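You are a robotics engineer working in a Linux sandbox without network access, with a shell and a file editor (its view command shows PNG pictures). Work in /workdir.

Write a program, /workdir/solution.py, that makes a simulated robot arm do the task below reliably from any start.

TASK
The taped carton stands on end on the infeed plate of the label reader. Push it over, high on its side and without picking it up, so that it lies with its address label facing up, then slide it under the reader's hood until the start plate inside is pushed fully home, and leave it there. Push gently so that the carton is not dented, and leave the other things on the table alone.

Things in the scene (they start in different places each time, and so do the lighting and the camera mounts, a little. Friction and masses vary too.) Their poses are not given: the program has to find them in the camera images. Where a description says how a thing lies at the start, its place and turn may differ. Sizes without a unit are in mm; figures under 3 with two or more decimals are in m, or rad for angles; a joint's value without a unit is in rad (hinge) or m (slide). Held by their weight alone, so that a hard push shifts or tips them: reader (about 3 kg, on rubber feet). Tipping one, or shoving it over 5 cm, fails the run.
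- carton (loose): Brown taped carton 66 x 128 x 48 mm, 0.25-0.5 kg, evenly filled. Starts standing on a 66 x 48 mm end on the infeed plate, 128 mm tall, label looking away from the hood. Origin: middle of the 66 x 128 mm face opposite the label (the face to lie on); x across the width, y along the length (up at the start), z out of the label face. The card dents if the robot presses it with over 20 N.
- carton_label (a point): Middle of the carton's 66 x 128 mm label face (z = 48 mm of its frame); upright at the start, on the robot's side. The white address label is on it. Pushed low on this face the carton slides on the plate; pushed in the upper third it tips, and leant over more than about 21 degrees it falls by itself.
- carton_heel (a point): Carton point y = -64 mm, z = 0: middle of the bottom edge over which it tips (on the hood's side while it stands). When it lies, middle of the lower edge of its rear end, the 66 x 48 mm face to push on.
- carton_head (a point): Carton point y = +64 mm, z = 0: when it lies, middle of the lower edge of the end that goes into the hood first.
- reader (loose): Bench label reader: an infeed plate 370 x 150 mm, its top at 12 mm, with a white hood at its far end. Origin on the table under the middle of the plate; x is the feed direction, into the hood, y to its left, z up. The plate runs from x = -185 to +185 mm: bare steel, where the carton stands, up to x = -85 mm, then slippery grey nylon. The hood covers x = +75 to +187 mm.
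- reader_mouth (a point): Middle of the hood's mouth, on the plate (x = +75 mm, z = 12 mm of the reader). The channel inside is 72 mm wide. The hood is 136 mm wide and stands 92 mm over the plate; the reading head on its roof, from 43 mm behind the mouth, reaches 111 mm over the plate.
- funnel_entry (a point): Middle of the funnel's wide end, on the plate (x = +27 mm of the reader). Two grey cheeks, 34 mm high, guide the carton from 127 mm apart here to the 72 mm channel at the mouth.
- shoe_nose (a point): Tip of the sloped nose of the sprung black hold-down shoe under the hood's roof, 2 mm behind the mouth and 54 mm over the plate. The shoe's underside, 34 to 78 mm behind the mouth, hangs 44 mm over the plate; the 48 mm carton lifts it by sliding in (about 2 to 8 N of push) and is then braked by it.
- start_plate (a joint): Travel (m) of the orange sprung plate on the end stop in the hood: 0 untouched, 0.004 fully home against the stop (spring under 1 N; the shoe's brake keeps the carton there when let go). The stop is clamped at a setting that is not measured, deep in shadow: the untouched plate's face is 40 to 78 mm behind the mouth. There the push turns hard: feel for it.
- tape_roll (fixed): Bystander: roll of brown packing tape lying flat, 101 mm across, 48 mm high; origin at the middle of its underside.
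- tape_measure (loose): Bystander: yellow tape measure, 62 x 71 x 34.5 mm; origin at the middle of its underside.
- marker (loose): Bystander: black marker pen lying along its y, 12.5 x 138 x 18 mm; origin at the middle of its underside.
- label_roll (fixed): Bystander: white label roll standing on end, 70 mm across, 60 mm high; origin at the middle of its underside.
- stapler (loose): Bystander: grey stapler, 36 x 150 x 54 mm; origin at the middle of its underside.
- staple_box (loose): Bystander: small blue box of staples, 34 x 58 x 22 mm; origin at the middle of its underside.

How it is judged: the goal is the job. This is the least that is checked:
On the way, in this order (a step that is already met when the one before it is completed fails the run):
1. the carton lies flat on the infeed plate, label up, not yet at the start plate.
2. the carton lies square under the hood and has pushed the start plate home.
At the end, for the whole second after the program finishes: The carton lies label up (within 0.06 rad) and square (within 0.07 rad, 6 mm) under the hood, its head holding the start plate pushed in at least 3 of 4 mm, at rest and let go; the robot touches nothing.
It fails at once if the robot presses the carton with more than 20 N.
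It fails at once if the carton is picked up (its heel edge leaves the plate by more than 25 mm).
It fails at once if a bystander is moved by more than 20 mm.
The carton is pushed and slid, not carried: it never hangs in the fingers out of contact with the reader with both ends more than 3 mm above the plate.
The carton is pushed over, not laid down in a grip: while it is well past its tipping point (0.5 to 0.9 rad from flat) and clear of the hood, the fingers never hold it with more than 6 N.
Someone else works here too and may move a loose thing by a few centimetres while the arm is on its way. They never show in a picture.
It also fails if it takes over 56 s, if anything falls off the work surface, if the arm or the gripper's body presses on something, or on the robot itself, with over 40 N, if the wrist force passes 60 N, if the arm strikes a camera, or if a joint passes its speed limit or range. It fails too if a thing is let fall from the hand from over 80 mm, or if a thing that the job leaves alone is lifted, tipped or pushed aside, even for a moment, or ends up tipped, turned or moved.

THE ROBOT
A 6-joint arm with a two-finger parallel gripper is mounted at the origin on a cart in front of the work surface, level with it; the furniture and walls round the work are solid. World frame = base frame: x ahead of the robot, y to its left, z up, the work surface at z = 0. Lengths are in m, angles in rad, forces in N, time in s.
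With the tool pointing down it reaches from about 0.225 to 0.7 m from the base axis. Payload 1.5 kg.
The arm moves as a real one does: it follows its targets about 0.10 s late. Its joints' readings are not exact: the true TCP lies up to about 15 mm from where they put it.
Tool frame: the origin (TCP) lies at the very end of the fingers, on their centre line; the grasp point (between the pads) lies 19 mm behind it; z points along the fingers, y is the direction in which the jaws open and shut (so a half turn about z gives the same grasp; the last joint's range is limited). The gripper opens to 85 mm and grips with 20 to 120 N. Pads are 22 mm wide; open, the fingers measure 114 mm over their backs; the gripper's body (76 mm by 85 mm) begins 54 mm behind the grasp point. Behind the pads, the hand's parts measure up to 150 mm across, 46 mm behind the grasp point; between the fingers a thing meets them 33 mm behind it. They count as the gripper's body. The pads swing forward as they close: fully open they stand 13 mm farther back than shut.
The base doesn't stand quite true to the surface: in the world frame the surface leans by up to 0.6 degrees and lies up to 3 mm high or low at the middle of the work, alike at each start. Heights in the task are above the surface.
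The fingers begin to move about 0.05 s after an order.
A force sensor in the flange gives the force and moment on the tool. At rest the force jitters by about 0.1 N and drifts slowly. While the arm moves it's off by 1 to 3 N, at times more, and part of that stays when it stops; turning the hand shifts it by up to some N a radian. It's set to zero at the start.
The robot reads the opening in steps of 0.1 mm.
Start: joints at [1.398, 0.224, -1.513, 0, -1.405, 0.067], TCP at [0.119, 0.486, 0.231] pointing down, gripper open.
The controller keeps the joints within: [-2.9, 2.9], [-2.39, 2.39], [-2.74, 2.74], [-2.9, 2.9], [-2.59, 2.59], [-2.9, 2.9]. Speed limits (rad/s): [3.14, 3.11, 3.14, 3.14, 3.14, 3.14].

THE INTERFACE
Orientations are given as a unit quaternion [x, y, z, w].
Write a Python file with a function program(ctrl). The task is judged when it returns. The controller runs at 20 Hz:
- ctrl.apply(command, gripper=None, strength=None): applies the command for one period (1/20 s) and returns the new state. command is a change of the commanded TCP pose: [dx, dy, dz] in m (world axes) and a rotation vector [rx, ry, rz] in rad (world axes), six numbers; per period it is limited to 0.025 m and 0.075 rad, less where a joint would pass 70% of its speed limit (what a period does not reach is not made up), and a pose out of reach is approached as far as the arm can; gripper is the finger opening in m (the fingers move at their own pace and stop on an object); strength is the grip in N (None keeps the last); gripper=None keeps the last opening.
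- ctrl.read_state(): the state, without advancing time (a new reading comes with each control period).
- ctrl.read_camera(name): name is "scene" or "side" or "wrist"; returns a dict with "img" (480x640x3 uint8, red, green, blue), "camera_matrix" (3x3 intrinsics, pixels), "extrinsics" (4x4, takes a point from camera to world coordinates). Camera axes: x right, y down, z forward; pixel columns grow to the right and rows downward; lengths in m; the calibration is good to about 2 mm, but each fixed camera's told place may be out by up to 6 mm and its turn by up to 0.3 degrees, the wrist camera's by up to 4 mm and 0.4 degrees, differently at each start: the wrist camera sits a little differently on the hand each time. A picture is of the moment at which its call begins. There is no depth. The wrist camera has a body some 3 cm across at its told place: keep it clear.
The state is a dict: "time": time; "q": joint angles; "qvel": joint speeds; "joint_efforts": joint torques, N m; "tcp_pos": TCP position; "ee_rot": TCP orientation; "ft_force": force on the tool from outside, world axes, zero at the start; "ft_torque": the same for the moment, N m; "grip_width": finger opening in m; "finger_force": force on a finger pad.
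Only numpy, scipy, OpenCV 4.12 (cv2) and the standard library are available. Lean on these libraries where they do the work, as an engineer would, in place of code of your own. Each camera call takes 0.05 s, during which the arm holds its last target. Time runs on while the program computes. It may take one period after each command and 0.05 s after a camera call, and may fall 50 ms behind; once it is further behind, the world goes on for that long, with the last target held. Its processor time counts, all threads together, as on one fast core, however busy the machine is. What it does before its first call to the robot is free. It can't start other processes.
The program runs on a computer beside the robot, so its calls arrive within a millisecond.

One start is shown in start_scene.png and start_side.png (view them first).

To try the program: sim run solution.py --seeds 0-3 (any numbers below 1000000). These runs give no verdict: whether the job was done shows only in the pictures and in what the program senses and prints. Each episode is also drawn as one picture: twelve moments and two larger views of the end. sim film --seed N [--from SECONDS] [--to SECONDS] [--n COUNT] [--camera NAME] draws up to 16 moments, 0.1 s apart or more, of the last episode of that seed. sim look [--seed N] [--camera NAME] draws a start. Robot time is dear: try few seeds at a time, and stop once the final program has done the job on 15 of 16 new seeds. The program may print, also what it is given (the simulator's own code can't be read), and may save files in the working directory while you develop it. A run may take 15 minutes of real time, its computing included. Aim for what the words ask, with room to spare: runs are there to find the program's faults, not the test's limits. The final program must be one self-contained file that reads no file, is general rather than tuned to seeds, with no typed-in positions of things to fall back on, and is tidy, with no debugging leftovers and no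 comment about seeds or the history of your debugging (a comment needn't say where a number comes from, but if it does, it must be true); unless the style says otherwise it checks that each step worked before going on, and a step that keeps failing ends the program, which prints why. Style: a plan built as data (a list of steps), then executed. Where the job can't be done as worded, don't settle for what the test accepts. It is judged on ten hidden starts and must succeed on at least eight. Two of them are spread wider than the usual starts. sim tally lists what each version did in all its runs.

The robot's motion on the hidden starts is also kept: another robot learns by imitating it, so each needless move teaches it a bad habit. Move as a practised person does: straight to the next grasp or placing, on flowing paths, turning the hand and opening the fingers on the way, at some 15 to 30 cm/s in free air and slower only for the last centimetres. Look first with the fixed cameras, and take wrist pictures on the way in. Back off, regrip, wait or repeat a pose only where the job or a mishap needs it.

View /workdir/start_scene.png

View /workdir/start_side.png

```bash
cd /workdir; ls -la; sim --help; sim run --help; sim look --help; sim film --help; nproc; python3 -c "import cv2,scipy,sys;print(cv2.__version__,scipy.__version__,sys.version)"
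```

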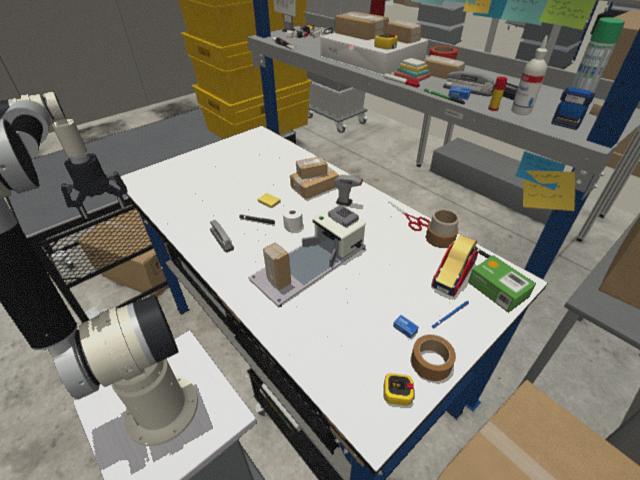

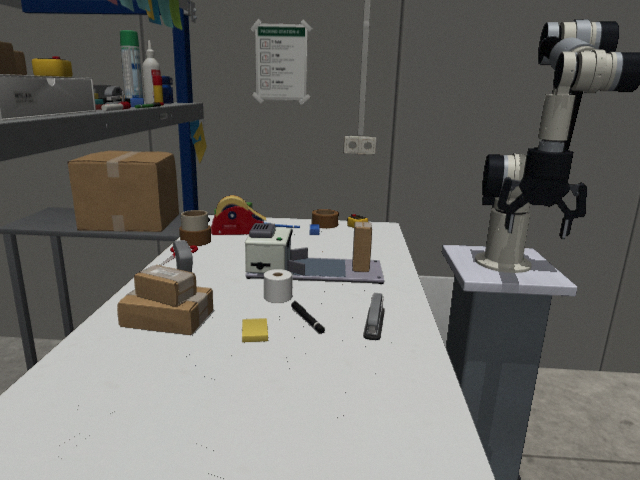

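```text
total 1016
drwxr-xr-x  3 agent agent   4096 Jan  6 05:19 .
drwxr-xr-x 23 root  root    4096 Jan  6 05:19 ..
drwxr-xr-x  2 agent agent   4096 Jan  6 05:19 pics
-rw-r--r--  1 agent agent 562554 Jan  1  1970 start_scene.png
-rw-r--r--  1 agent agent 460055 Jan  1  1970 start_side.png
usage: sim [-h] {run,look,film,tally} ...

positional arguments:
  {run,look,film,tally}

options:
  -h, --help            show this help message and exit
usage: sim run [-h] [--seeds SEEDS] [--film] program

positional arguments:
  program

options:
  -h, --help     show this help message and exit
  --seeds SEEDS
  --film
usage: sim look [-h] [--seed SEED] [--camera CAMERA]

options:
  -h, --help       show this help message and exit
  --seed SEED
  --camera CAMERA
usage: sim film [-h] [--seed SEED] [--from START] [--to STOP] [--n N]
                [--camera CAMERA]

options:
  -h, --help       show this help message and exit
  --seed SEED
  --from START
  --to STOP
  --n N
  --camera CAMERA
4
4.12.0 1.16.1 3.13.15 (main, Aug  5 2026, 12:25:43) [GCC 15.3.0]
```

```bash
cd /workdir; mkdir -p data; cat > grab.py <<'E'
import numpy as np, pickle, os, time
def program(ctrl):
    s=ctrl.read_state()
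    d={n:ctrl.read_camera(n) for n in("scene","side","wrist")}
    d['state']=s
    k=len([f for f in os.listdir('/workdir/data') if f.startswith('g')])
    pickle.dump(d,open('/workdir/data/g%02d_%d.pkl'%(k,os.getpid()),'wb'))
    np.set_printoptions(precision=4,suppress=True)
    print(k,os.getpid(),s)
    for n in("scene","side","wrist"): print(n,d[n]['camera_matrix'],d[n]['extrinsics'])
E
time sim run grab.py --seeds 0-1; ls data pics; python3 -c "import matplotlib"
```

```text
seed 0: ran (1.45 s)
  peaks (forces smoothed over 0.04 s; joint_speed as a share of its limit): {'wrist_N': 0.02, 'joint_speed': 0.0}
  printed:
    1 863 {'time': 0.0, 'q': array([ 1.3976,  0.2244, -1.5139,  0.0001, -1.4046,  0.0666]), 'qvel': array([ 0.0016, -0.001 , -0.004 , -0.0014, -0.0015, -0.0004]), 'joint_efforts': array([  0.0736, -25.462 ,  12.6123,  -0.5861,  -0.0428,   0.0058]), 'tcp_pos': array([0.1187, 0.4854, 0.2307]), 'ee_rot': array([ 0.7866,  0.6174, -0.0005,  0.0004]), 'ft_force': array([0., 0., 0.]), 'ft_torque': array([-0.0001, -0.0009,  0.0006]), 'finger_force': 0.0, 'grip_width': 0.085351}
    scene [[381.4083   0.     318.6545]
     [  0.     381.4083 236.8554]
     [  0.       0.       1.    ]] [[ 0.7557 -0.4384  0.4866 -0.0047]
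     [-0.6546 -0.4798  0.5842 -0.5657]
     [-0.0227 -0.76   -0.6496  0.8297]
     [ 0.      0.      0.      1.    ]]
    side [[472.3147   0.     312.6356]
     [  0.     472.3147 233.7698]
     [  0.       0.       1.    ]] [[-0.9984  0.001   0.0571  0.4695]
     [-0.0546  0.2743 -0.9601  1.3668]
     [-0.0166 -0.9616 -0.2738  0.4724]
     [ 0.      0.      0.      1.    ]]
    wrist [[402.3727   0.     324.6188]
     [  0.     402.3727 240.9235]
     [  0.       0.       1.    ]] [[ 0.9715 -0.2268 -0.0688  0.1417]
     [-0.237  -0.9298 -0.2817  0.5556]
     [-0.0001  0.2899 -0.957   0.373 ]
     [ 0.      0.      0.      1.    ]]
seed 1: ran (1.45 s)
  peaks (forces smoothed over 0.04 s; joint_speed as a share of its limit): {'wrist_N': 0.02, 'joint_speed': 0.0}
  printed:
    0 864 {'time': 0.0, 'q': array([ 1.3976,  0.2244, -1.5139,  0.0001, -1.4046,  0.0666]), 'qvel': array([-0.0006,  0.0005, -0.0035, -0.0003,  0.0045,  0.0023]), 'joint_efforts': array([  0.0767, -25.481 ,  12.6195,  -0.584 ,  -0.0268,   0.0135]), 'tcp_pos': array([0.1187, 0.4854, 0.2307]), 'ee_rot': array([ 0.7866,  0.6174, -0.0005,  0.0004]), 'ft_force': array([0., 0., 0.]), 'ft_torque': array([0.0107, 0.0071, 0.004 ]), 'finger_force': 0.0, 'grip_width': 0.085351}
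    scene [[381.4083   0.     318.6545]
     [  0.     381.4083 236.8554]
     [  0.       0.       1.    ]] [[ 0.7599 -0.4188  0.4971  0.0115]
     [-0.65   -0.49    0.5808 -0.5473]
     [ 0.0004 -0.7645 -0.6446  0.8324]
     [ 0.      0.      0.      1.    ]]
    side [[472.3147   0.     312.6356]
     [  0.     472.3147 233.7698]
     [  0.       0.       1.    ]] [[-0.9992 -0.0006  0.0401  0.487 ]
     [-0.0385  0.2943 -0.9549  1.3719]
     [-0.0112 -0.9557 -0.2941  0.4956]
     [ 0.      0.      0.      1.    ]]
    wrist [[402.3727   0.     324.6188]
     [  0.     402.3727 240.9235]
     [  0.       0.       1.    ]] [[ 0.9715 -0.2268 -0.0688  0.1417]
     [-0.237  -0.9298 -0.2817  0.5556]
     [-0.0001  0.2899 -0.957   0.373 ]
     [ 0.      0.      0.      1.    ]]
2 run
data:
g00_864.pkl
g01_863.pkl

pics:

real	0m6.274s
user	0m0.033s
sys	0m0.000s
Traceback (most recent call last):
  File "<string>", line 1, in <module>
    import matplotlib
ModuleNotFoundError: No module named 'matplotlib'
```

```bash
cd /workdir; rm data/*; cat > grab.py <<'E'
import numpy as np, pickle, os, time
def program(ctrl):
    s=ctrl.read_state()
    d={n:ctrl.read_camera(n) for n in("scene","side")}
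    d['state']=s
    pickle.dump(d,open('/workdir/data/p%d.pkl'%(os.getpid()),'wb'))
    print('PID',os.getpid())
E
sim run grab.py --seeds 0-19 > log; grep -E "^seed|PID" log | paste - - | awk '{gsub(":","",$2); print "mv data/p"$NF".pkl data/s"$2".pkl"}' | sh; ls data pics
cat > v.py <<'E'
import pickle,cv2,numpy as np
def proj(c,P):
    T=np.linalg.inv(c['extrinsics']);p=(np.atleast_2d(P)@T[:3,:3].T+T[:3,3])@c['camera_matrix'].T;return p[:,:2]/p[:,2:]
for n in('scene','side'):
    ts=[]
    for i in range(20):
        c=pickle.load(open(f'data/s{i}.pkl','rb'))[n]
        u,v=proj(c,[.53,0,.04])[0].astype(int)
        t=cv2.resize(c['img'][v-75:v+75,u-100:u+100,::-1],None,fx=2,fy=2,interpolation=cv2.INTER_CUBIC);cv2.putText(t,str(i),(5,20),0,.7,(0,0,255),2);ts.append(t)
    cv2.imwrite(f'm_{n}.png',np.vstack([np.hstack(ts[k:k+4]) for k in range(0,20,4)]))
E
python3 v.py
```

View /workdir/m_scene.png

View /workdir/m_side.png

```text
data:
s0.pkl
s1.pkl
s10.pkl
s11.pkl
s12.pkl
s13.pkl
s14.pkl
s15.pkl
s16.pkl
s17.pkl
s18.pkl
s19.pkl
s2.pkl
s3.pkl
s4.pkl
s5.pkl
s6.pkl
s7.pkl
s8.pkl
s9.pkl

pics:
```

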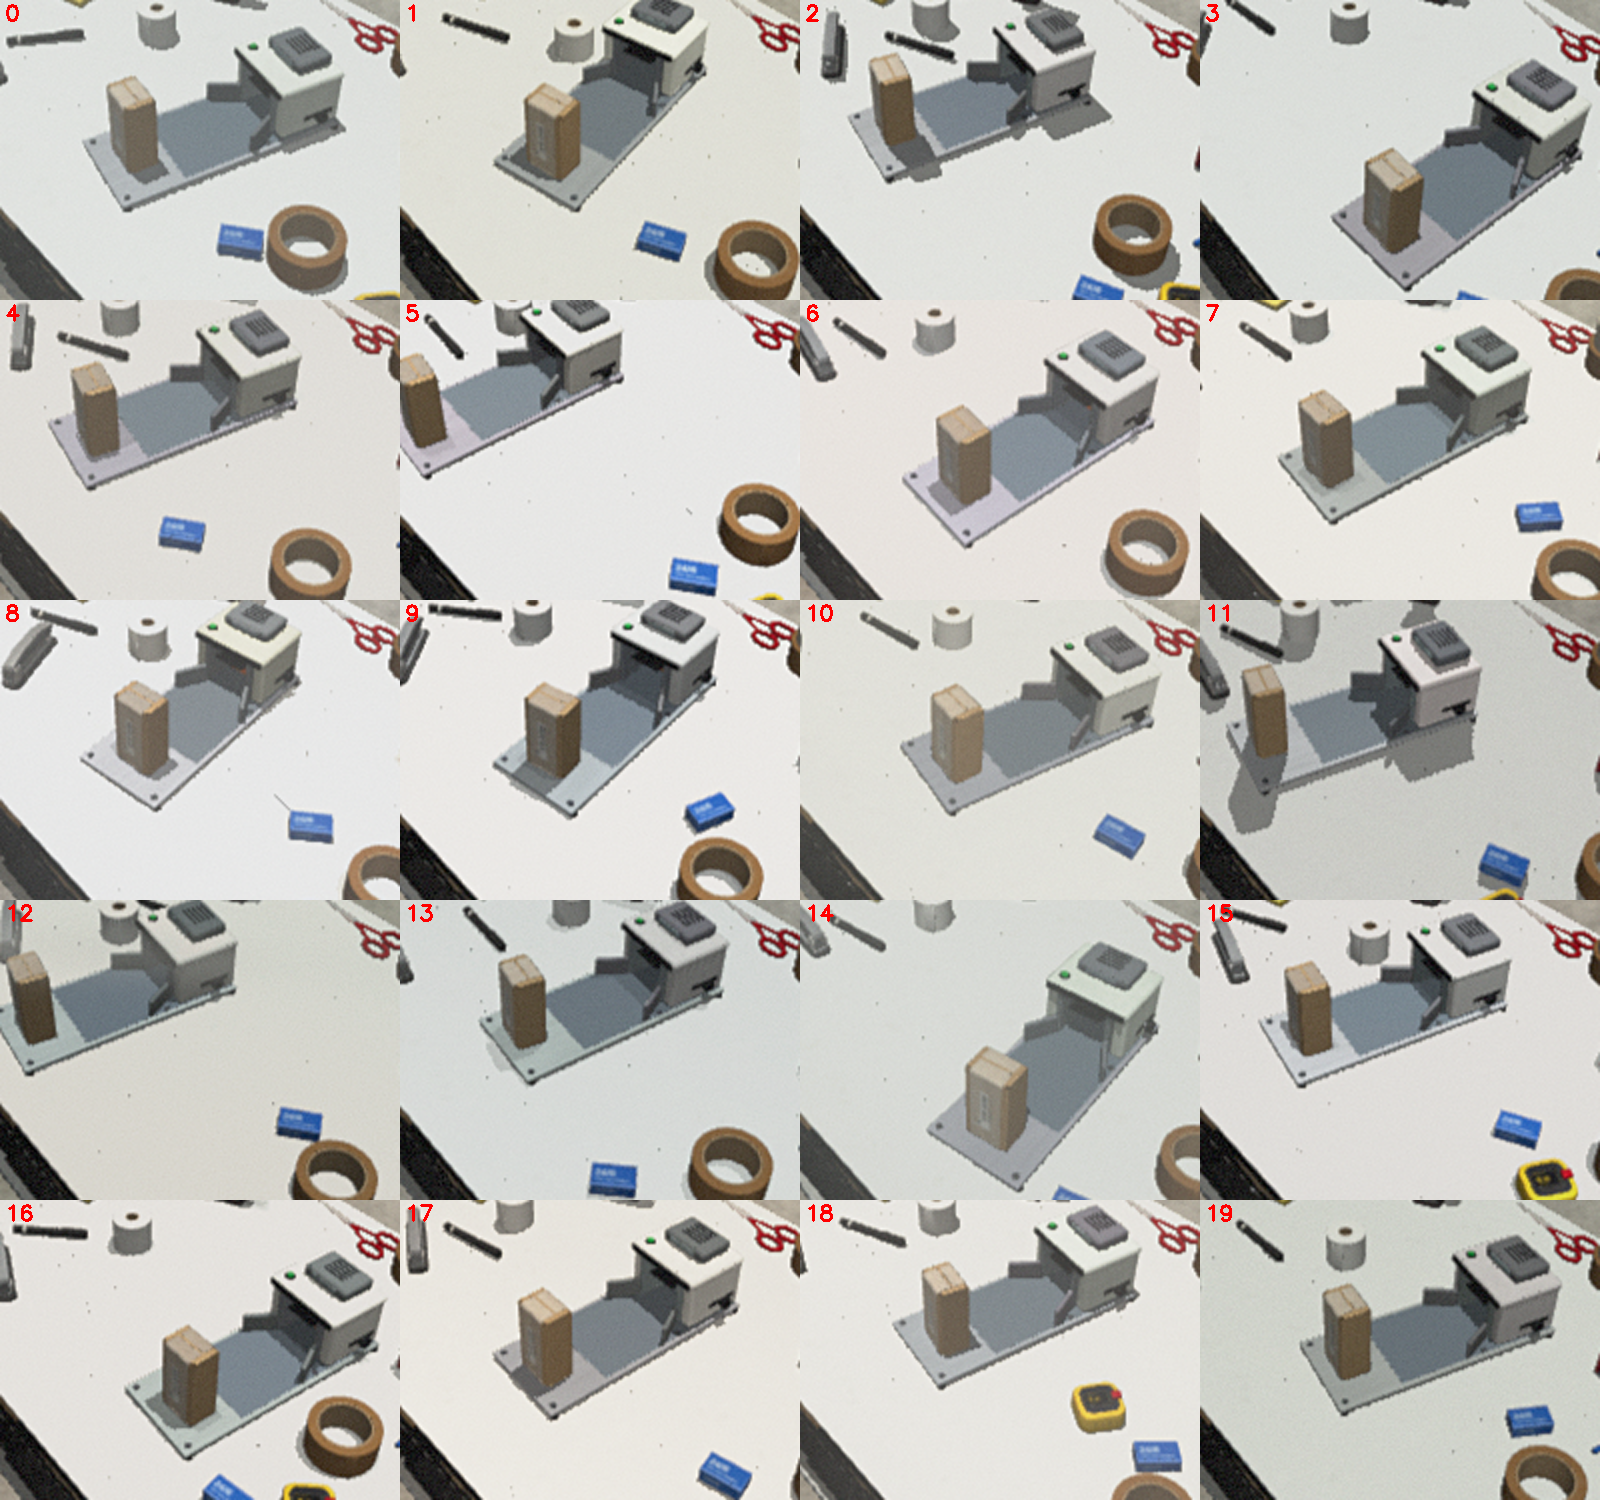

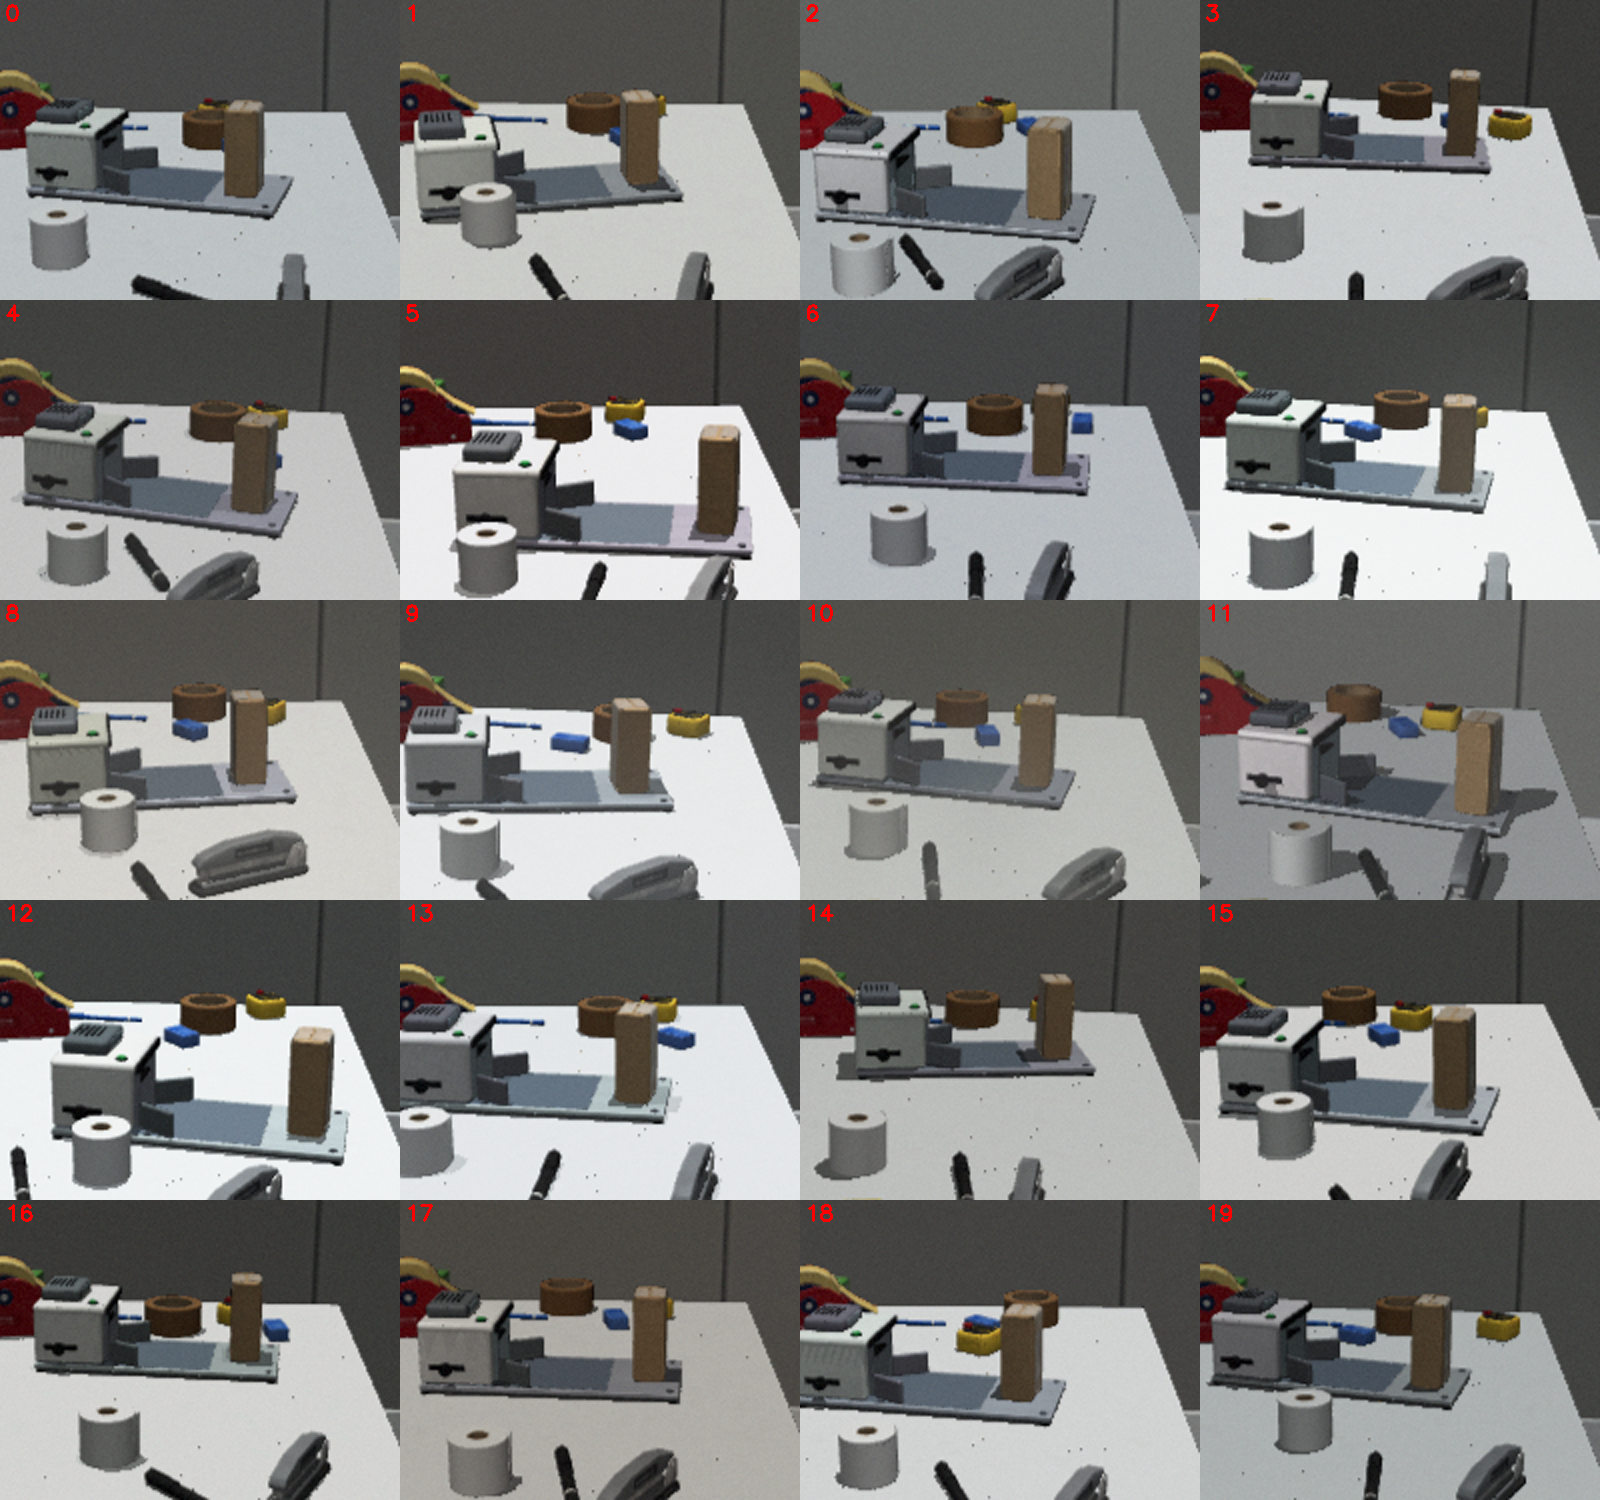

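```bash
cd /workdir; cat > c0.py <<'E'
import numpy as np, cv2, pickle
def project(c,P):
    T=c['extrinsics'];p=((P-T[:3,3])@T[:3,:3])@c['camera_matrix'].T;return p[...,:2]/p[...,2:]
def brown(img):
    h=cv2.cvtColor(cv2.GaussianBlur(img,(3,3),0),cv2.COLOR_RGB2HSV)
    return cv2.inRange(h,(8,45,35),(22,200,255))
def coarse(cams):
    X,Y=np.meshgrid(np.arange(.2,.7,.005),np.arange(-.4,.4,.005))
    sc=0
    for c in cams:
        m=cv2.blur(brown(c['img']).astype(np.float32)/255,(11,5))
        def at(z):
            uv=project(c,np.stack([X,Y,np.full_like(X,z)],-1)).astype(np.float32)
            return cv2.remap(m,uv,None,cv2.INTER_LINEAR)
        sc=sc+np.mean([at(z) for z in np.linspace(.015,.14,8)],0)
    sc=cv2.GaussianBlur(sc/len(cams),(0,0),2)
    i=np.argmax(sc);return np.array([X.flat[i],Y.flat[i]]),sc.flat[i],sc
if __name__=='__main__':
  for i in range(20):
    d=pickle.load(open(f'data/s{i}.pkl','rb'))
    p,s,sc=coarse([d['scene'],d['side']])
    k=np.unravel_index(sc.argmax(),sc.shape);sc[max(0,k[0]-14):k[0]+14,max(0,k[1]-14):k[1]+14]=0
    print(i,p.round(3),s,sc.max())
E
python3 c0.py
(sed '/^if __name__/,$d' c0.py; cat <<'E'
from scipy.spatial.transform import Rotation as R
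import os
def program(ctrl):
    s=ctrl.read_state();p=s['tcp_pos'].copy();r=R.from_quat(s['ee_rot'])
    cams=[ctrl.read_camera(n) for n in('scene','side')]
    c,_,_=coarse(cams);log=[]
    def go(p1,r1,T,shots=()):
        nonlocal p,r
        p0,r0=p.copy(),r;n=int(T*20);w=(r1*r0.inv()).as_rotvec()
        for k in range(1,n+1):
            u=k/n;u=u*u*(3-2*u)
            pn=p0+(p1-p0)*u;rn=R.from_rotvec(w*u)*r0
            s=ctrl.apply(np.r_[pn-p,(rn*r.inv()).as_rotvec()],gripper=.03);p,r=pn,rn
            if k in shots: log.append((ctrl.read_camera('wrist'),s))
        for k in range(6): s=ctrl.apply(np.zeros(6))
        log.append((ctrl.read_camera('wrist'),s))
        print(p1.round(4),(s['tcp_pos']-p1).round(4),s['q'].round(3),s['ft_force'].round(2),(R.from_quat(s['ee_rot'])*r1.inv()).as_rotvec().round(3))
    rot=lambda t:R.from_euler('y',-t)*R.from_euler('x',np.pi)
    go(np.r_[c[0]-.03,c[1],.23],rot(.35),2.5,(30,36,42))
    go(np.r_[c[0]-.06,c[1],.125],rot(.35),1.2)
    log.append((ctrl.read_camera('side'),s));log.append((ctrl.read_camera('scene'),s))
    go(np.r_[c[0]-.07,c[1],.125],rot(.55),1.)
    go(np.r_[c[0]+.03,c[1],.135],rot(.35),2.)
    go(np.r_[c[0]-.02,c[1],.05],rot(.35),1.2)
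    pickle.dump((cams,log),open('/workdir/data/w%d.pkl'%os.getpid(),'wb'));print(os.getpid())
E
) > t1.py; sim run t1.py --seeds 7; ls pics data/w*
```

```text
0 [0.47  0.065] 0.79499394 0.48045865
1 [0.475 0.03 ] 0.9016184 0.5915478
2 [0.465 0.17 ] 0.80372965 0.5062458
3 [ 0.44  -0.105] 0.82140404 0.5564044
4 [0.455 0.14 ] 0.8890993 0.52216303
5 [0.38  0.225] 0.8571002 0.56390667
6 [ 0.46  -0.015] 0.85738873 0.5343974
7 [0.445 0.05 ] 0.85148436 0.50881195
8 [0.465 0.035] 0.77194893 0.56292516
9 [0.485 0.03 ] 0.7855689 0.51937366
10 [0.48  0.025] 0.84584814 0.5094518
11 [0.42 0.17] 0.8016186 0.49719095
12 [0.385 0.21 ] 0.86561537 0.5804921
13 [0.48  0.105] 0.85674804 0.5252919
14 [ 0.45  -0.105] 0.76514465 0.48906115
15 [0.46 0.12] 0.89191335 0.5173766
16 [ 0.465 -0.065] 0.8808637 0.54836917
17 [0.46 0.03] 0.93092036 0.5871286
18 [0.5   0.075] 0.89172727 0.49622747
19 [0.485 0.05 ] 0.823161 0.53425765
seed 7: ran (11.3 s)
  peaks (forces smoothed over 0.04 s; joint_speed as a share of its limit): {'wrist_N': 1.88, 'joint_speed': 0.25}
  printed:
    [0.415 0.05  0.23 ] [-0.0003  0.0001  0.0005] [ 0.267 -0.302 -2.08  -0.107 -1.027  0.307] [-1.63 -3.77  0.49] [-0.    -0.001 -0.   ]
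    [0.385 0.05  0.125] [0.0002 0.0003 0.0007] [ 0.294 -0.282 -2.33  -0.145 -0.761  0.383] [-1.35 -3.83  0.76] [ 0.    -0.002 -0.   ]
    [0.375 0.05  0.125] [0.     0.0004 0.0007] [ 0.371 -0.475 -2.549 -0.356 -0.576  0.621] [-1.88 -3.55  0.71] [ 0.    -0.002  0.   ]
    [0.475 0.05  0.135] [0.     0.0002 0.0004] [ 0.224 -0.022 -2.078 -0.113 -0.746  0.294] [-1.96 -4.25  0.3 ] [-0.    -0.001  0.   ]
    [0.425 0.05  0.05 ] [0.0001 0.0003 0.0006] [ 0.257 -0.    -2.305 -0.183 -0.503  0.403] [-1.88 -4.09  1.03] [ 0.    -0.001  0.   ]
    1123
seed 7 drawn, picture: /workdir/pics/film_23_7.png
1 run
data/w1123.pkl

pics:
film_23_7.png
```

```bash
cd /workdir; python3 -c "
import pickle,cv2,numpy as np
from scipy.spatial.transform import Rotation as R
np.set_printoptions(precision=4,suppress=True)
cams,log=pickle.load(open('data/w1123.pkl','rb'))
im=[l[0]['img'][...,::-1] for l in log];im+=[im[0]*0]*2
cv2.imwrite('a.png',np.vstack([np.hstack(im[k:k+3]) for k in range(0,12,3)]))
for c,s in log:
  r=R.from_quat(s['ee_rot']);print(s['time'],r.inv().apply(c['extrinsics'][:3,3]-s['tcp_pos']),(r.inv()*R.from_matrix(c['extrinsics'][:3,:3])).as_rotvec())
"
```

View /workdir/a.png

View /workdir/pics/film_23_7.png

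```text
1.6 [ 0.0735  0.0057 -0.1424] [-0.2299 -0.2299  1.558 ]
1.95 [ 0.0735  0.0057 -0.1424] [-0.2299 -0.2299  1.558 ]
2.3 [ 0.0735  0.0057 -0.1424] [-0.2299 -0.2299  1.558 ]
3.05 [ 0.0735  0.0057 -0.1424] [-0.2299 -0.2299  1.558 ]
4.6 [ 0.0735  0.0057 -0.1424] [-0.2299 -0.2299  1.558 ]
0.0 [ 0.9212  0.1377 -0.2371] [ 0.8885 -1.1859 -1.5868]
0.0 [-1.0479  0.1147 -0.5946] [0.5509 0.9086 1.915 ]
6.05 [ 0.0735  0.0057 -0.1424] [-0.2299 -0.2299  1.558 ]
8.4 [ 0.0735  0.0057 -0.1424] [-0.2299 -0.2299  1.558 ]
9.95 [ 0.0735  0.0057 -0.1424] [-0.2299 -0.2299  1.558 ]
```

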